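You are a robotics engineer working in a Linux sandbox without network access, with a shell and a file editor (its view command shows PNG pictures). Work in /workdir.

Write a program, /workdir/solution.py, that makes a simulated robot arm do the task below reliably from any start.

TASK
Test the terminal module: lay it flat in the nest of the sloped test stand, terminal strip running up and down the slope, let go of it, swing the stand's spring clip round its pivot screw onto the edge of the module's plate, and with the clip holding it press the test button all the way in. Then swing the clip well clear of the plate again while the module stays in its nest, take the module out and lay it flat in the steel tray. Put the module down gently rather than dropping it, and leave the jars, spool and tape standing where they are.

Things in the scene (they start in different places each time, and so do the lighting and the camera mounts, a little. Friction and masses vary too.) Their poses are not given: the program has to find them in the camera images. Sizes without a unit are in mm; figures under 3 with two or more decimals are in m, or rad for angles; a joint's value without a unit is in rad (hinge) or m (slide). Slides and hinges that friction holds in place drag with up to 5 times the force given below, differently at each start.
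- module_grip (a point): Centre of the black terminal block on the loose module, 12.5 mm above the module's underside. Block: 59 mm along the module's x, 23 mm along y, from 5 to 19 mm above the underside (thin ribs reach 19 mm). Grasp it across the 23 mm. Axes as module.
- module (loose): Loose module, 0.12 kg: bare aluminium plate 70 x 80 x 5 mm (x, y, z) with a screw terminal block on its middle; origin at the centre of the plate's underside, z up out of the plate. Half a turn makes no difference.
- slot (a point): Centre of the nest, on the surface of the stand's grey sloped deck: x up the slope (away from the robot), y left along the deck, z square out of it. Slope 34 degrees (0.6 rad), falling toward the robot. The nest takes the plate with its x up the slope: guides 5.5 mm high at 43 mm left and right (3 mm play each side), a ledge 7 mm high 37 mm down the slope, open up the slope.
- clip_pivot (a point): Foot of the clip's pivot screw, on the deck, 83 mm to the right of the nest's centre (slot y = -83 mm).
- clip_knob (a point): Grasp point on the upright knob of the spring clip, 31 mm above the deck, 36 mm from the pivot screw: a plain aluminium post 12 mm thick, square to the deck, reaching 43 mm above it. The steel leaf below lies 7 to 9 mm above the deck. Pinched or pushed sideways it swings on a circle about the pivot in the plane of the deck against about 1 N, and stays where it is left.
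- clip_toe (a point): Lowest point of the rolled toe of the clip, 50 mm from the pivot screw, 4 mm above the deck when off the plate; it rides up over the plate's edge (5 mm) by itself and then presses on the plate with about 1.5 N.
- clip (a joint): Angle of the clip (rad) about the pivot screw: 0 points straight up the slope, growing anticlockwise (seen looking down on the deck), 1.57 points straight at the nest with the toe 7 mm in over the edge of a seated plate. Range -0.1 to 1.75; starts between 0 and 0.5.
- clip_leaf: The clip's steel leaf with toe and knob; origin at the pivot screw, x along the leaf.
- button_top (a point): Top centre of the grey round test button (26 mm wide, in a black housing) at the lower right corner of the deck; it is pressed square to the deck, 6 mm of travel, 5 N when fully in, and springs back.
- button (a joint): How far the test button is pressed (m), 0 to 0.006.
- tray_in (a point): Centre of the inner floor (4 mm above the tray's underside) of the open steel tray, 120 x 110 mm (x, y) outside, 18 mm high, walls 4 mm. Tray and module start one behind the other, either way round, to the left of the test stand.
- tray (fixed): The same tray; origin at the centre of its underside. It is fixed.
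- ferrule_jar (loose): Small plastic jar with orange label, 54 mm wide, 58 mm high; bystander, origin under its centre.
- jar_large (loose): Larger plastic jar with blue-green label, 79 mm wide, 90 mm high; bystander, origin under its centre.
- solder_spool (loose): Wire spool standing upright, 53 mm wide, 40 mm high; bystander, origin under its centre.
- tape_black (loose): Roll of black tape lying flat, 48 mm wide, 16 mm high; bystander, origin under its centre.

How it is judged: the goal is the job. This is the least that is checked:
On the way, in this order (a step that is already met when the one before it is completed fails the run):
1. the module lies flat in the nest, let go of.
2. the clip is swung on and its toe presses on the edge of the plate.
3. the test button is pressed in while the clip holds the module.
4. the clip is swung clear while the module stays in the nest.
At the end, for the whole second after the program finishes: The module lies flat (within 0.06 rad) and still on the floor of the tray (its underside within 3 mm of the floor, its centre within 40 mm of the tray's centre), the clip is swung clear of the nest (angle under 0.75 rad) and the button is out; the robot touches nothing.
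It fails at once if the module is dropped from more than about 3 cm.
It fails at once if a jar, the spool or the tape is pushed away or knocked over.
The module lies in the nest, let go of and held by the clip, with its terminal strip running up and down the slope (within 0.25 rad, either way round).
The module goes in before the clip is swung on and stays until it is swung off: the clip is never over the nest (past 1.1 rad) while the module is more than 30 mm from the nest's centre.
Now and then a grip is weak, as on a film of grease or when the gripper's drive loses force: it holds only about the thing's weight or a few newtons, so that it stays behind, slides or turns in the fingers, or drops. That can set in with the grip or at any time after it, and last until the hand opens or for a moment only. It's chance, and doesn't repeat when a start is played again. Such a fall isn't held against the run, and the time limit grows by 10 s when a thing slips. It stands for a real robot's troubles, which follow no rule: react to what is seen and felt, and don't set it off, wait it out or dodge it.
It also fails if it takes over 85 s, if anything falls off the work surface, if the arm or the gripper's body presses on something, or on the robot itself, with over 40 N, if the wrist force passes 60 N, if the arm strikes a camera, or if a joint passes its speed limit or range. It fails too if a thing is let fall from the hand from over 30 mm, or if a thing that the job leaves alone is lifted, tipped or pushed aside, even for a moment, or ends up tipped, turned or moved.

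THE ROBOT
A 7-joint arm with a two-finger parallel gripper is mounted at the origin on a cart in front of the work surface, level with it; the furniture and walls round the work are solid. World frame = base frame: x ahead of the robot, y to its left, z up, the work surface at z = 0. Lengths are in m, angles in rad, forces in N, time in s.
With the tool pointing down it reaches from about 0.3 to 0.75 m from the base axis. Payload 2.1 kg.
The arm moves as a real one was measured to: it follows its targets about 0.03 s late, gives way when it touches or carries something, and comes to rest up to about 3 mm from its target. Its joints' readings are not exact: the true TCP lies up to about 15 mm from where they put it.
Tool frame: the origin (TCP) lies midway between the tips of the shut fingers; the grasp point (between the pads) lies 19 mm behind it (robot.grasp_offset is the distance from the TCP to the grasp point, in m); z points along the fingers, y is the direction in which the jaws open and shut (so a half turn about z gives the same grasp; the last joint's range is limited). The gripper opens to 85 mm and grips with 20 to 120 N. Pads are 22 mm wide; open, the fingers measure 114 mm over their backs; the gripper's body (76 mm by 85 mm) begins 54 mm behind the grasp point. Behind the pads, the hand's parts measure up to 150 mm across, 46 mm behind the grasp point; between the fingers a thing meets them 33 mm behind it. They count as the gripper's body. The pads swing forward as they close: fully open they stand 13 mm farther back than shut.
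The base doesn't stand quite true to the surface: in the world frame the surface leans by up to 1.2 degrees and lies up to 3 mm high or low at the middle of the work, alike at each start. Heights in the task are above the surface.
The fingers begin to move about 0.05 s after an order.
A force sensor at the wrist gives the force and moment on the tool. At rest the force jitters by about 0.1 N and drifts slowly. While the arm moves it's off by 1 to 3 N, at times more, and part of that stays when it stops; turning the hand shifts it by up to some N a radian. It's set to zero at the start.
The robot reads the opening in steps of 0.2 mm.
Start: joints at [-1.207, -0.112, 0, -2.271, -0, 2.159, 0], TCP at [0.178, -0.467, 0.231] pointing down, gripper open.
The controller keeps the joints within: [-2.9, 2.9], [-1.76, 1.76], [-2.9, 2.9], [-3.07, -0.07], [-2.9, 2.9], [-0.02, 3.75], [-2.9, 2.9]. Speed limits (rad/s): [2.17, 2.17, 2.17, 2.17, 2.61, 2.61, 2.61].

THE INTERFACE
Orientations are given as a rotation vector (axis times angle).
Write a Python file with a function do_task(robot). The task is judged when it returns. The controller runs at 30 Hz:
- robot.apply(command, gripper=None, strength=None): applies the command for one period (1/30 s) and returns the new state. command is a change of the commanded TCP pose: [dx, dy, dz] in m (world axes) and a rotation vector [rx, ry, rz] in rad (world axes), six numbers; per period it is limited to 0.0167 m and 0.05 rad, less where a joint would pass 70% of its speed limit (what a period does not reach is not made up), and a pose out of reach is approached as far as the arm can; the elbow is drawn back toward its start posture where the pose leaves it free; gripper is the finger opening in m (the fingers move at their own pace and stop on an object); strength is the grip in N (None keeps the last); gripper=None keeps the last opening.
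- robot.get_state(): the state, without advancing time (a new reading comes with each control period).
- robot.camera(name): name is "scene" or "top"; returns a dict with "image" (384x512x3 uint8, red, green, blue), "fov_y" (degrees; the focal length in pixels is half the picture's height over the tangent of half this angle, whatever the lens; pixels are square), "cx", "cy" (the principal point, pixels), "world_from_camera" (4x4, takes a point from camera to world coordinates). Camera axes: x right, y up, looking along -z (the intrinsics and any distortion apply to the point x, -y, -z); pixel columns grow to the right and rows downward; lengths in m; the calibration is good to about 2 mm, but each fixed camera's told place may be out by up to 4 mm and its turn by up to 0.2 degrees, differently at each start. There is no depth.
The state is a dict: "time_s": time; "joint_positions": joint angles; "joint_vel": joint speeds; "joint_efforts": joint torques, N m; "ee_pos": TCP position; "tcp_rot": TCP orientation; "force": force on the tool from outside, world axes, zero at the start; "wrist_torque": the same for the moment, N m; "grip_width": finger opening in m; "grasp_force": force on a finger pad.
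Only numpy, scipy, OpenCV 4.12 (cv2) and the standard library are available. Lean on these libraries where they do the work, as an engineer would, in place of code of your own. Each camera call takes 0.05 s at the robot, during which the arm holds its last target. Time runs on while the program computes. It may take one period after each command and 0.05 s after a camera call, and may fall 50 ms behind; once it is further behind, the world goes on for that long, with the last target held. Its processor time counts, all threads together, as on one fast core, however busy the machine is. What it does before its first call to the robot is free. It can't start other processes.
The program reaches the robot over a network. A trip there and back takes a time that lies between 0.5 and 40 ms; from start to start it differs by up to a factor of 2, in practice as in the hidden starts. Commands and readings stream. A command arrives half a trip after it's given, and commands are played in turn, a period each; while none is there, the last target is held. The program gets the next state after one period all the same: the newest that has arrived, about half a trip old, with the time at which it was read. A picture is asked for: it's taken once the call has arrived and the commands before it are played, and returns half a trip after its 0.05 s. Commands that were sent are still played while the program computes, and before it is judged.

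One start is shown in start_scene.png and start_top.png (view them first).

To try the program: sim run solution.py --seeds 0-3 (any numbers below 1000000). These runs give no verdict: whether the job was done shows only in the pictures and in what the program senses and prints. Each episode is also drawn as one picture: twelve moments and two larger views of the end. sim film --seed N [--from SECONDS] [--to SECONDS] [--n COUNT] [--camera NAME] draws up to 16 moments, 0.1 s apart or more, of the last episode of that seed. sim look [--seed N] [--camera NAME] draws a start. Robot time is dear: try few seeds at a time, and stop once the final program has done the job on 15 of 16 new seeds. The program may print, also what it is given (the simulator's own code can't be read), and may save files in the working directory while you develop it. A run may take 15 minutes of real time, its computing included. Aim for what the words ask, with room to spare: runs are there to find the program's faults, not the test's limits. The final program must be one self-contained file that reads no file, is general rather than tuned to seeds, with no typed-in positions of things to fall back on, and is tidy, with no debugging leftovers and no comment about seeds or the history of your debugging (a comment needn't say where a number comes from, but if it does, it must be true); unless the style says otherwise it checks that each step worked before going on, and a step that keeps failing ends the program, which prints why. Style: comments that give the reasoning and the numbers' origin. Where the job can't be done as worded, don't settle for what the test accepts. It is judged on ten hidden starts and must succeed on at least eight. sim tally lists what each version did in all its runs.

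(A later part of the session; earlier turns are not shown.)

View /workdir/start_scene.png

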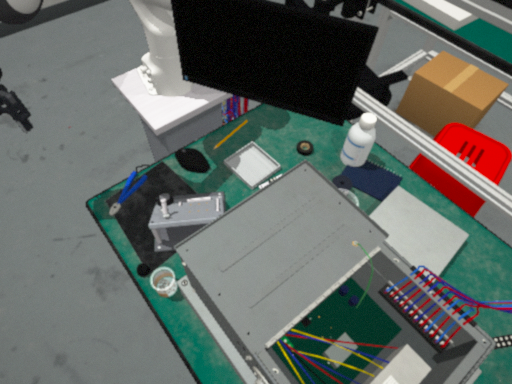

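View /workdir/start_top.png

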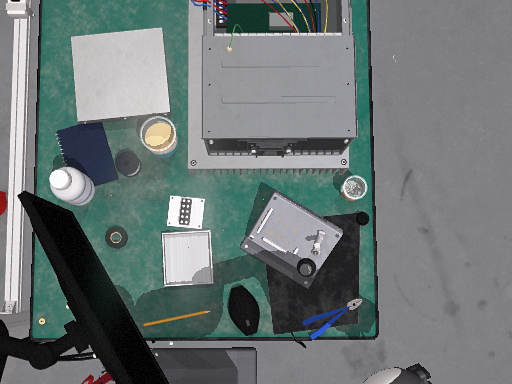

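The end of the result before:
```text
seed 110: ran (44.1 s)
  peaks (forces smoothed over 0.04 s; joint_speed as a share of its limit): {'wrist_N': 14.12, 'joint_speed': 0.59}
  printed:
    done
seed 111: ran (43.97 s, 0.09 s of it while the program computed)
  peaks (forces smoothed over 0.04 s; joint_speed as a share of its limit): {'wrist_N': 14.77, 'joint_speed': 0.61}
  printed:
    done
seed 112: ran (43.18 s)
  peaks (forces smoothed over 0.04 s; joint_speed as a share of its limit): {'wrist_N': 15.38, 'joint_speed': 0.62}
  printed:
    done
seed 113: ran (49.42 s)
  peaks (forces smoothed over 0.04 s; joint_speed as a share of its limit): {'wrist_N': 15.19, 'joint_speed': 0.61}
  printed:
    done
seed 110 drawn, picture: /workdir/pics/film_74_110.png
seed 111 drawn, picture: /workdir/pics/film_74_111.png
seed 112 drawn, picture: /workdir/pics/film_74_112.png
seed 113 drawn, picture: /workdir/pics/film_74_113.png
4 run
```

```bash
cd /workdir && cat > ends.py <<'E'
import cv2,numpy as np,sys,glob,os
ims=[]
for s in sys.argv[1:]:
    f=max(glob.glob('pics/film_*_%s.png'%s),key=os.path.getmtime); im=cv2.imread(f)[675+100:675+370,110:480]
    im=cv2.resize(im,None,fx=2,fy=2,interpolation=cv2.INTER_CUBIC); cv2.putText(im,s,(5,25),0,.8,(0,255,255),2); ims.append(im)
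cv2.imwrite('z.png',np.vstack([np.hstack(ims[k:k+2]) for k in range(0,len(ims),2)]))
E
python3 ends.py 110 111 112 113; sim film --seed 111 --from 14 --to 36 --n 12 --camera top
```

View /workdir/z.png

```text
picture: /workdir/pics/part_1_111.png
```

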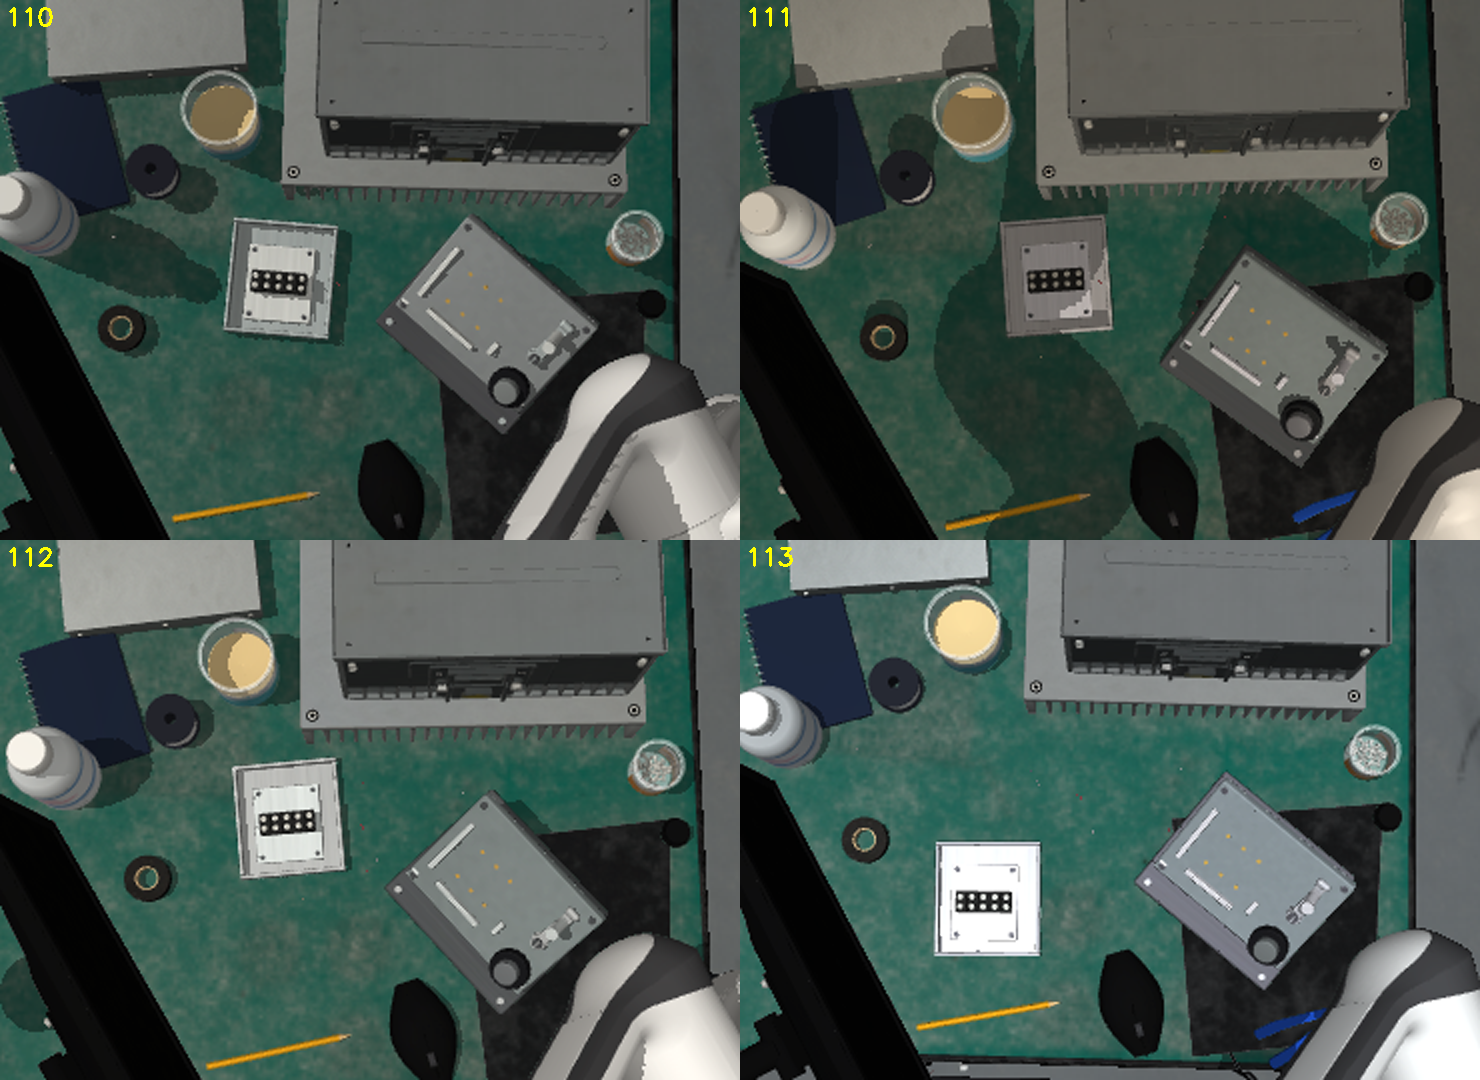

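View /workdir/pics/part_1_111.png

```bash
cd /workdir && sim run solution.py --seeds 114-117 && python3 ends.py 114 115 116 117
```

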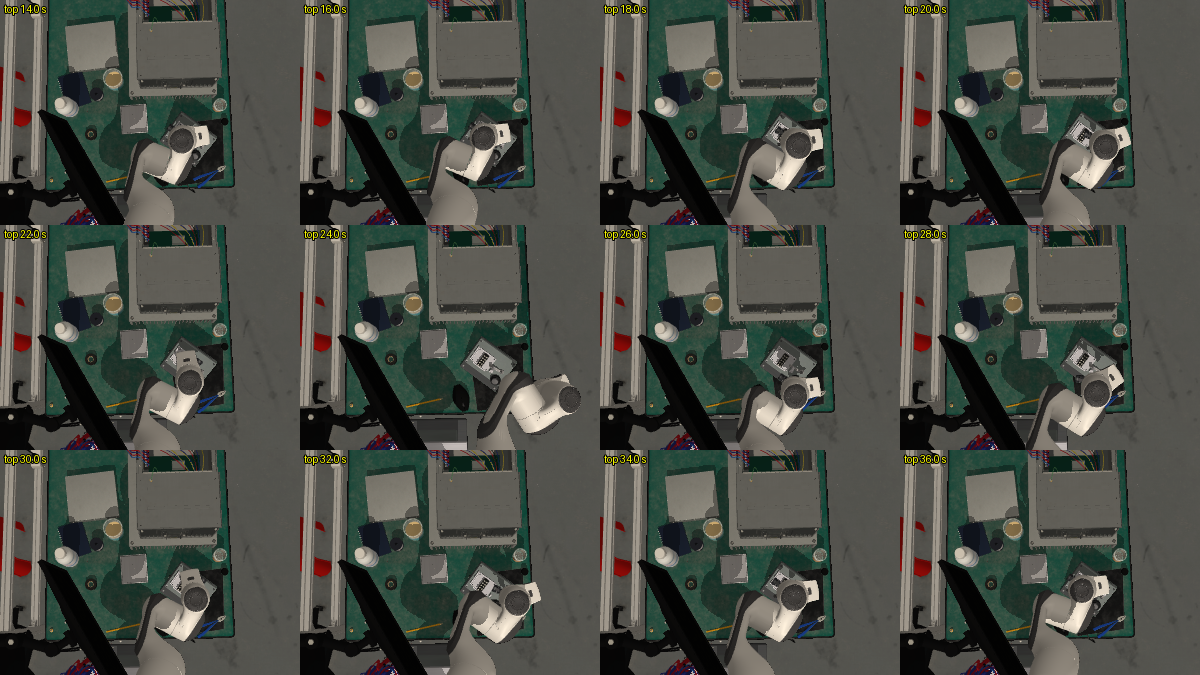

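```text
seed 114: ran (44.02 s, 0.05 s of it while the program computed)
  peaks (forces smoothed over 0.04 s; joint_speed as a share of its limit): {'wrist_N': 13.23, 'joint_speed': 0.61}
  printed:
    done
seed 115: ran (50.25 s, 0.08 s of it while the program computed)
  peaks (forces smoothed over 0.04 s; joint_speed as a share of its limit): {'wrist_N': 13.95, 'joint_speed': 0.63}
  printed:
    done
seed 116: ran (50.09 s, 0.12 s of it while the program computed)
  peaks (forces smoothed over 0.04 s; joint_speed as a share of its limit): {'wrist_N': 15.17, 'joint_speed': 0.61}
  printed:
    done
seed 117: ran (50.17 s, 0.17 s of it while the program computed)
  peaks (forces smoothed over 0.04 s; joint_speed as a share of its limit): {'wrist_N': 13.77, 'joint_speed': 0.61}
  printed:
    done
seed 114 drawn, picture: /workdir/pics/film_78_114.png
seed 115 drawn, picture: /workdir/pics/film_78_115.png
seed 116 drawn, picture: /workdir/pics/film_78_116.png
seed 117 drawn, picture: /workdir/pics/film_78_117.png
4 run
```

View /workdir/z.png

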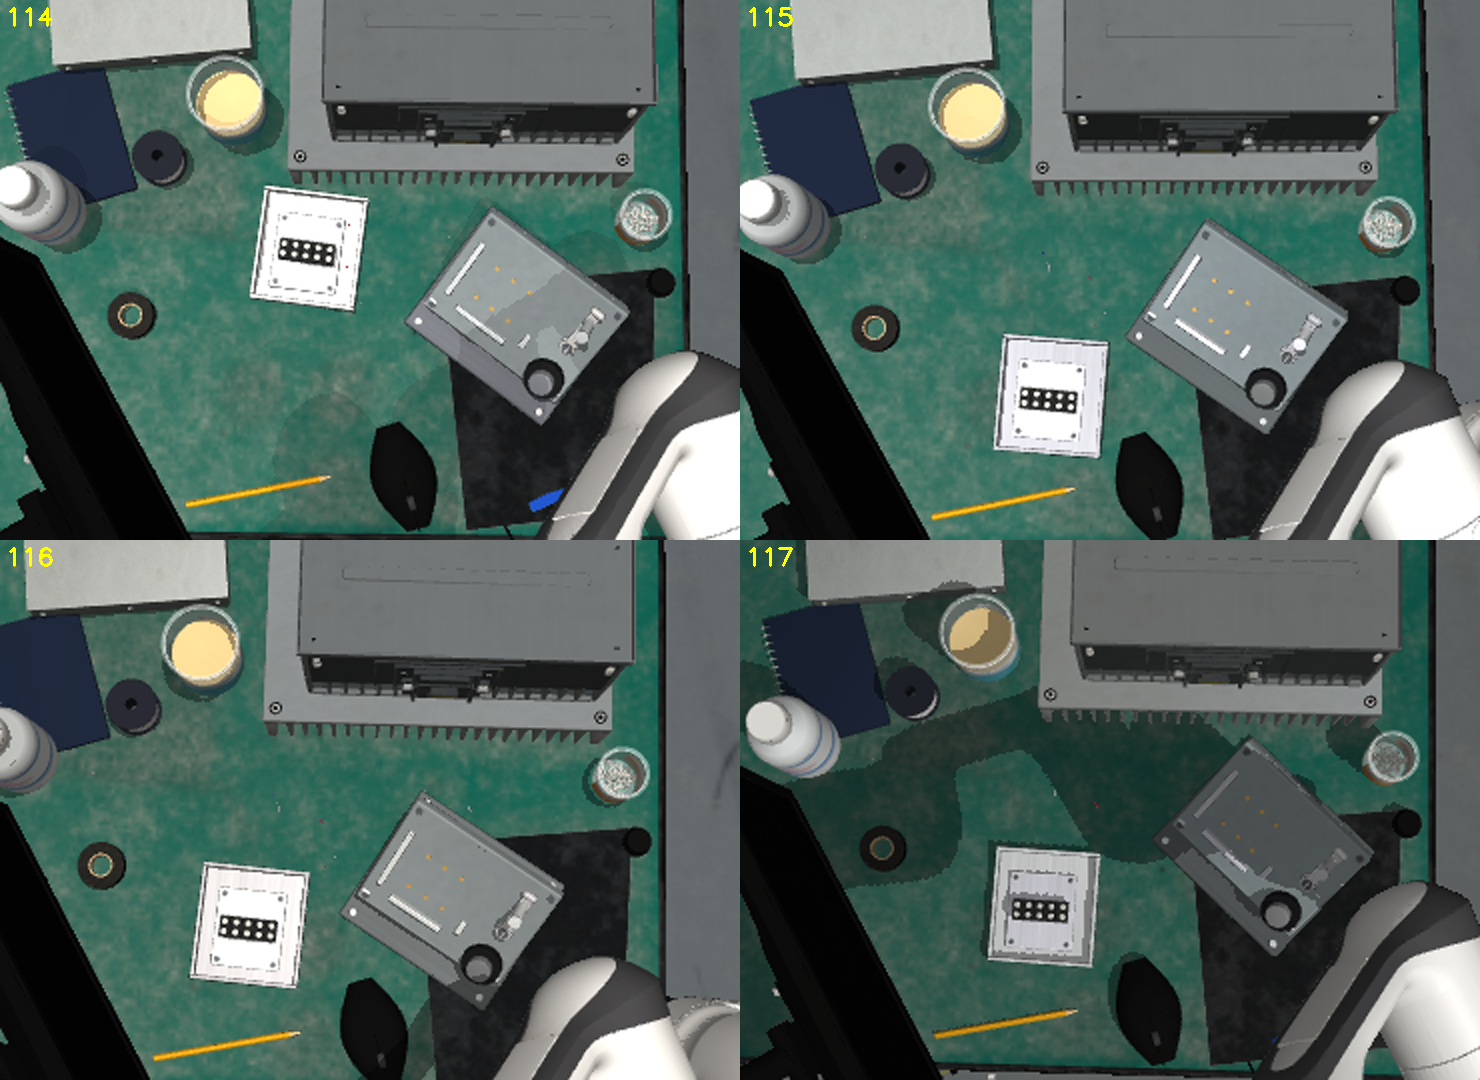

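```bash
cd /workdir && sim run solution.py --seeds 118-121 && python3 ends.py 118 119 120 121
```

View /workdir/z.png

```text
seed 118: ran (51.14 s, 0.07 s of it while the program computed)
  peaks (forces smoothed over 0.04 s; joint_speed as a share of its limit): {'wrist_N': 14.28, 'joint_speed': 0.63}
  printed:
    done
seed 119: ran (43.38 s, 0.07 s of it while the program computed)
  peaks (forces smoothed over 0.04 s; joint_speed as a share of its limit): {'wrist_N': 14.26, 'joint_speed': 0.62}
  printed:
    done
seed 120: ran (43.66 s, 0.07 s of it while the program computed)
  peaks (forces smoothed over 0.04 s; joint_speed as a share of its limit): {'wrist_N': 13.77, 'joint_speed': 0.6}
  printed:
    done
seed 121: ran (50.22 s, 0.07 s of it while the program computed)
  peaks (forces smoothed over 0.04 s; joint_speed as a share of its limit): {'wrist_N': 14.36, 'joint_speed': 0.61}
  printed:
    done
seed 118 drawn, picture: /workdir/pics/film_82_118.png
seed 119 drawn, picture: /workdir/pics/film_82_119.png
seed 120 drawn, picture: /workdir/pics/film_82_120.png
seed 121 drawn, picture: /workdir/pics/film_82_121.png
4 run
```

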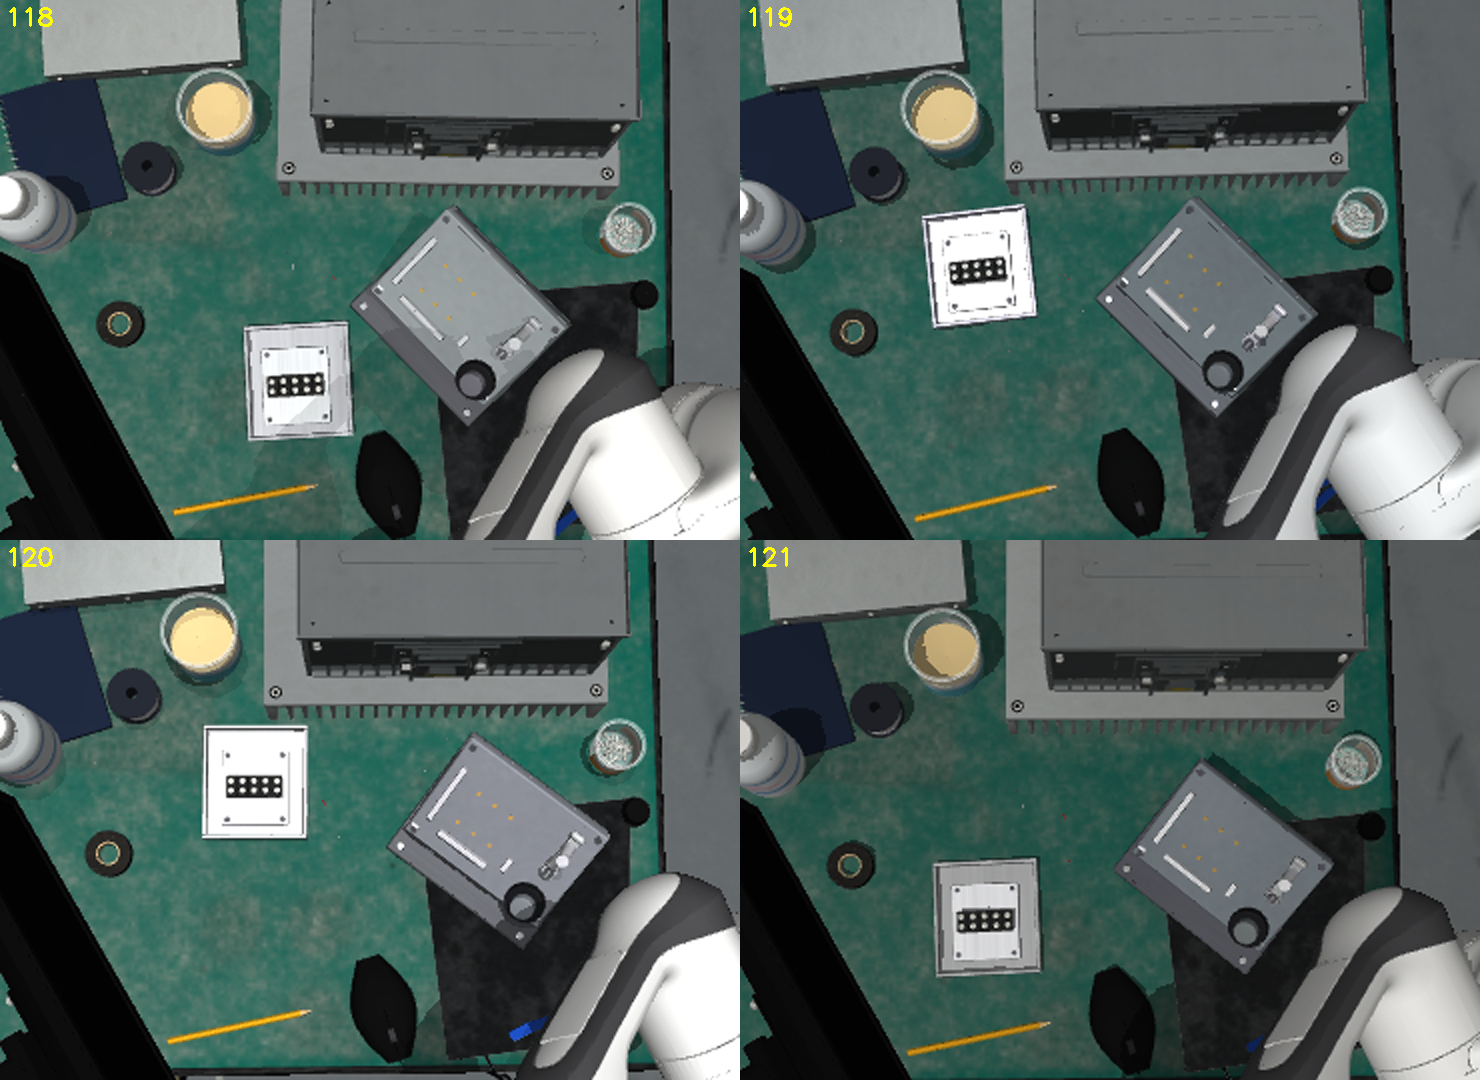

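```bash
cd /workdir && sim run solution.py --seeds 122-125 && python3 ends.py 122 123 124 125
```

View /workdir/z.png

```text
seed 122: ran (43.58 s, 0.07 s of it while the program computed)
  peaks (forces smoothed over 0.04 s; joint_speed as a share of its limit): {'wrist_N': 13.95, 'joint_speed': 0.61}
  printed:
    done
seed 123: ran (50.0 s, 0.18 s of it while the program computed)
  peaks (forces smoothed over 0.04 s; joint_speed as a share of its limit): {'wrist_N': 14.11, 'joint_speed': 0.61}
  printed:
    done
seed 124: ran (43.75 s)
  peaks (forces smoothed over 0.04 s; joint_speed as a share of its limit): {'wrist_N': 14.39, 'joint_speed': 0.64}
  printed:
    done
seed 125: ran (50.83 s)
  peaks (forces smoothed over 0.04 s; joint_speed as a share of its limit): {'wrist_N': 14.28, 'joint_speed': 0.62}
  printed:
    done
seed 122 drawn, picture: /workdir/pics/film_86_122.png
seed 123 drawn, picture: /workdir/pics/film_86_123.png
seed 124 drawn, picture: /workdir/pics/film_86_124.png
seed 125 drawn, picture: /workdir/pics/film_86_125.png
4 run
```

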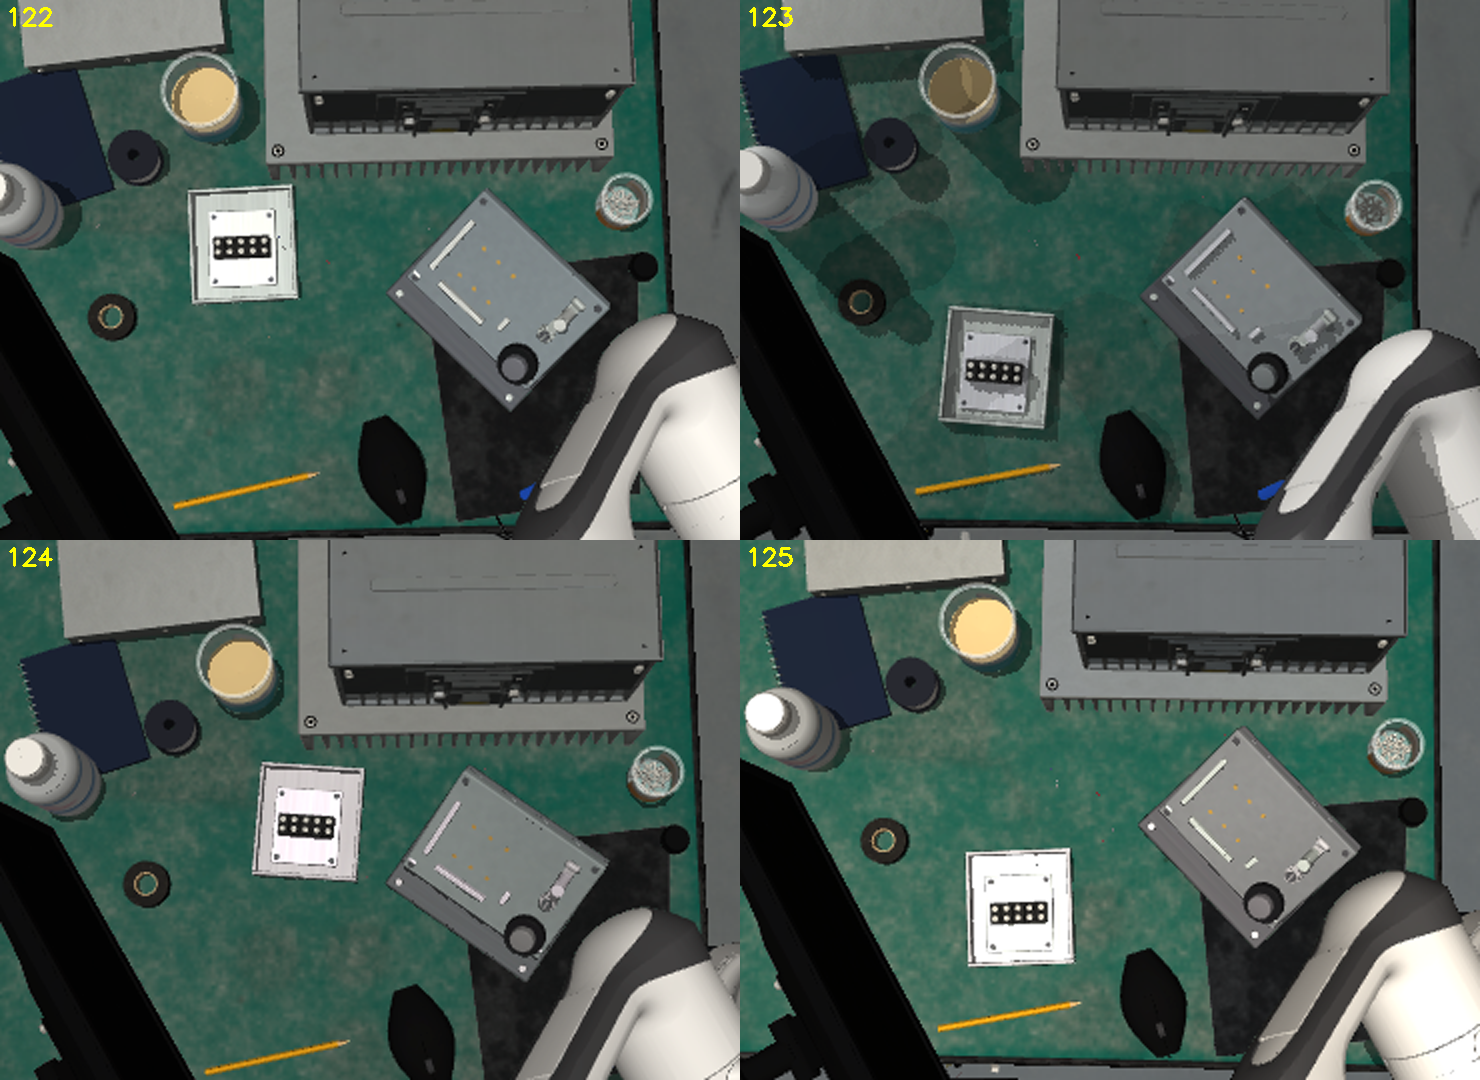

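```bash
cd /workdir && sim tally; grep -nE "seed|debug|TODO|open\(|pickle|print\(" solution.py; wc -l solution.py; sed -n '/^class Job/,/def reach_down/p' solution.py
```

```text
versions 1-2: 41 runs
version 3, ex1.py: 2 runs, on seeds 0,5; peak wrist force 2 N, highest fall 0 mm, largest shift of a thing to be left alone 0 mm
version 4, ex2.py: 1 runs, on seeds 0; peak wrist force 11 N, highest fall 0 mm, largest shift of a thing to be left alone 0 mm
version 5, dbg.py: 2 runs, on seeds 0,5; peak wrist force 26 N, highest fall 0 mm, largest shift of a thing to be left alone 0 mm
version 6, dbg.py: 4 runs, on seeds 0,5-6,9; peak wrist force 14 N, highest fall 0 mm, largest shift of a thing to be left alone 0 mm
version 7, dbg.py: 4 runs, on seeds 0,6,8,13; peak wrist force 15 N, highest fall 0 mm, largest shift of a thing to be left alone 0 mm
version 8, scen.py: 3 runs, on seeds 5-6,8; peak wrist force 21 N, highest fall 11 mm, largest shift of a thing to be left alone 0 mm
version 9, scen.py: 2 runs, on seeds 6,8; peak wrist force 61 N, highest fall 2 mm, largest shift of a thing to be left alone 0 mm
version 10, scen.py: 1 runs, on seeds 6; peak wrist force 15 N, highest fall 5 mm, largest shift of a thing to be left alone 0 mm
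version 11, solution.py: 8 runs, on seeds 100-107; peak wrist force 16 N, highest fall 13 mm, largest shift of a thing to be left alone 0 mm
version 12, scen.py: 1 runs, on seeds 106; peak wrist force 3 N, highest fall 0 mm, largest shift of a thing to be left alone 0 mm
version 13, scen.py: 1 runs, on seeds 106; peak wrist force 13 N, highest fall 0 mm, largest shift of a thing to be left alone 0 mm
version 14, solution.py as it stands: 16 runs, on seeds 110-125; peak wrist force 15 N, highest fall 0 mm, largest shift of a thing to be left alone 0 mm
922:                print(f"{step.__name__}: {mishap}")
944:        print("done")
946:        print(f"stopped: {reason}")
946 solution.py
class Job:
    def __init__(self, robot):
        self.arm = Arm(robot)
        self.picture = Picture(robot.camera("top"))
        self.nest = self.see(find_stand)
        self.tray = self.see(find_tray)
        self.module = self.see(find_module, self.nest)
        self.clip = None  # it starts clear of the nest (given), and each look() measures it
        self.mishaps = 0
        self.deck_rot = hand_rot(self.nest)
        # Half of the tray's 16 mm of play goes to keeping the knuckles off the heat sink.
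        self.tray_spot = self.tray.shifted(-8, 0, 0).turned(SIDEWAYS)
        self.obstacles = FURNITURE + [(self.nest, *STAND_BOXES[0], 10)]
        # The raised knob is the highest point of the stand.
        self.over_stand = self.nest.at(KNOB_ARM + KNOB_RADIUS, 0, KNOB_TOP)[2] + 0.02
        # How far (mm) arm and fingers yield to the clip's drag; updated after each swing.
        self.give = 10

    def above(self, point):
        return np.array([point[0], point[1], max(point[2], self.over_stand)])

    def see(self, find, *known):
        """Find a thing in the last picture, or else in new ones with the arm's shadow moved."""
        # Out and up, then in again. The base must not turn to the right: from the start
        # pose, less than 0.1 rad takes the shoulder into the monitor's edge.
        outward = self.arm.goal * [1, 1, 0] / np.hypot(*self.arm.goal[:2])
        for step in (0.04 * (outward + UP), -0.04 * outward):
            with contextlib.suppress(Unseen):
                return find(self.picture, *known)
            self.arm.move((self.arm.goal + step, self.arm.goal_rot, CARRY))
            self.picture = Picture(self.arm.robot.camera("top"))
        return find(self.picture, *known)

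    def look(self):
        """Draw the empty hand back to the right of the stand and see module and clip anew."""
        arm = self.arm
        # It parks differently after a mishap, in case its shadow misled the last look.
        aside = self.above(self.nest.origin + [-0.13, -0.15 - 0.03 * (self.mishaps % 2), 0])
        # Leaning to the right takes the forearm out of the camera's way too.
        rot = Rotation.from_euler("x", 0.3) * self.deck_rot
        arm.move((self.above(arm.goal), arm.goal_rot, CARRY), (aside, rot, FAST))
        self.picture = Picture(arm.robot.camera("top"))
        self.module = self.see(find_module, self.nest)
        self.clip = self.see(find_clip, self.nest)

    def reach_down(self, point, rot, jaws, normal):
```

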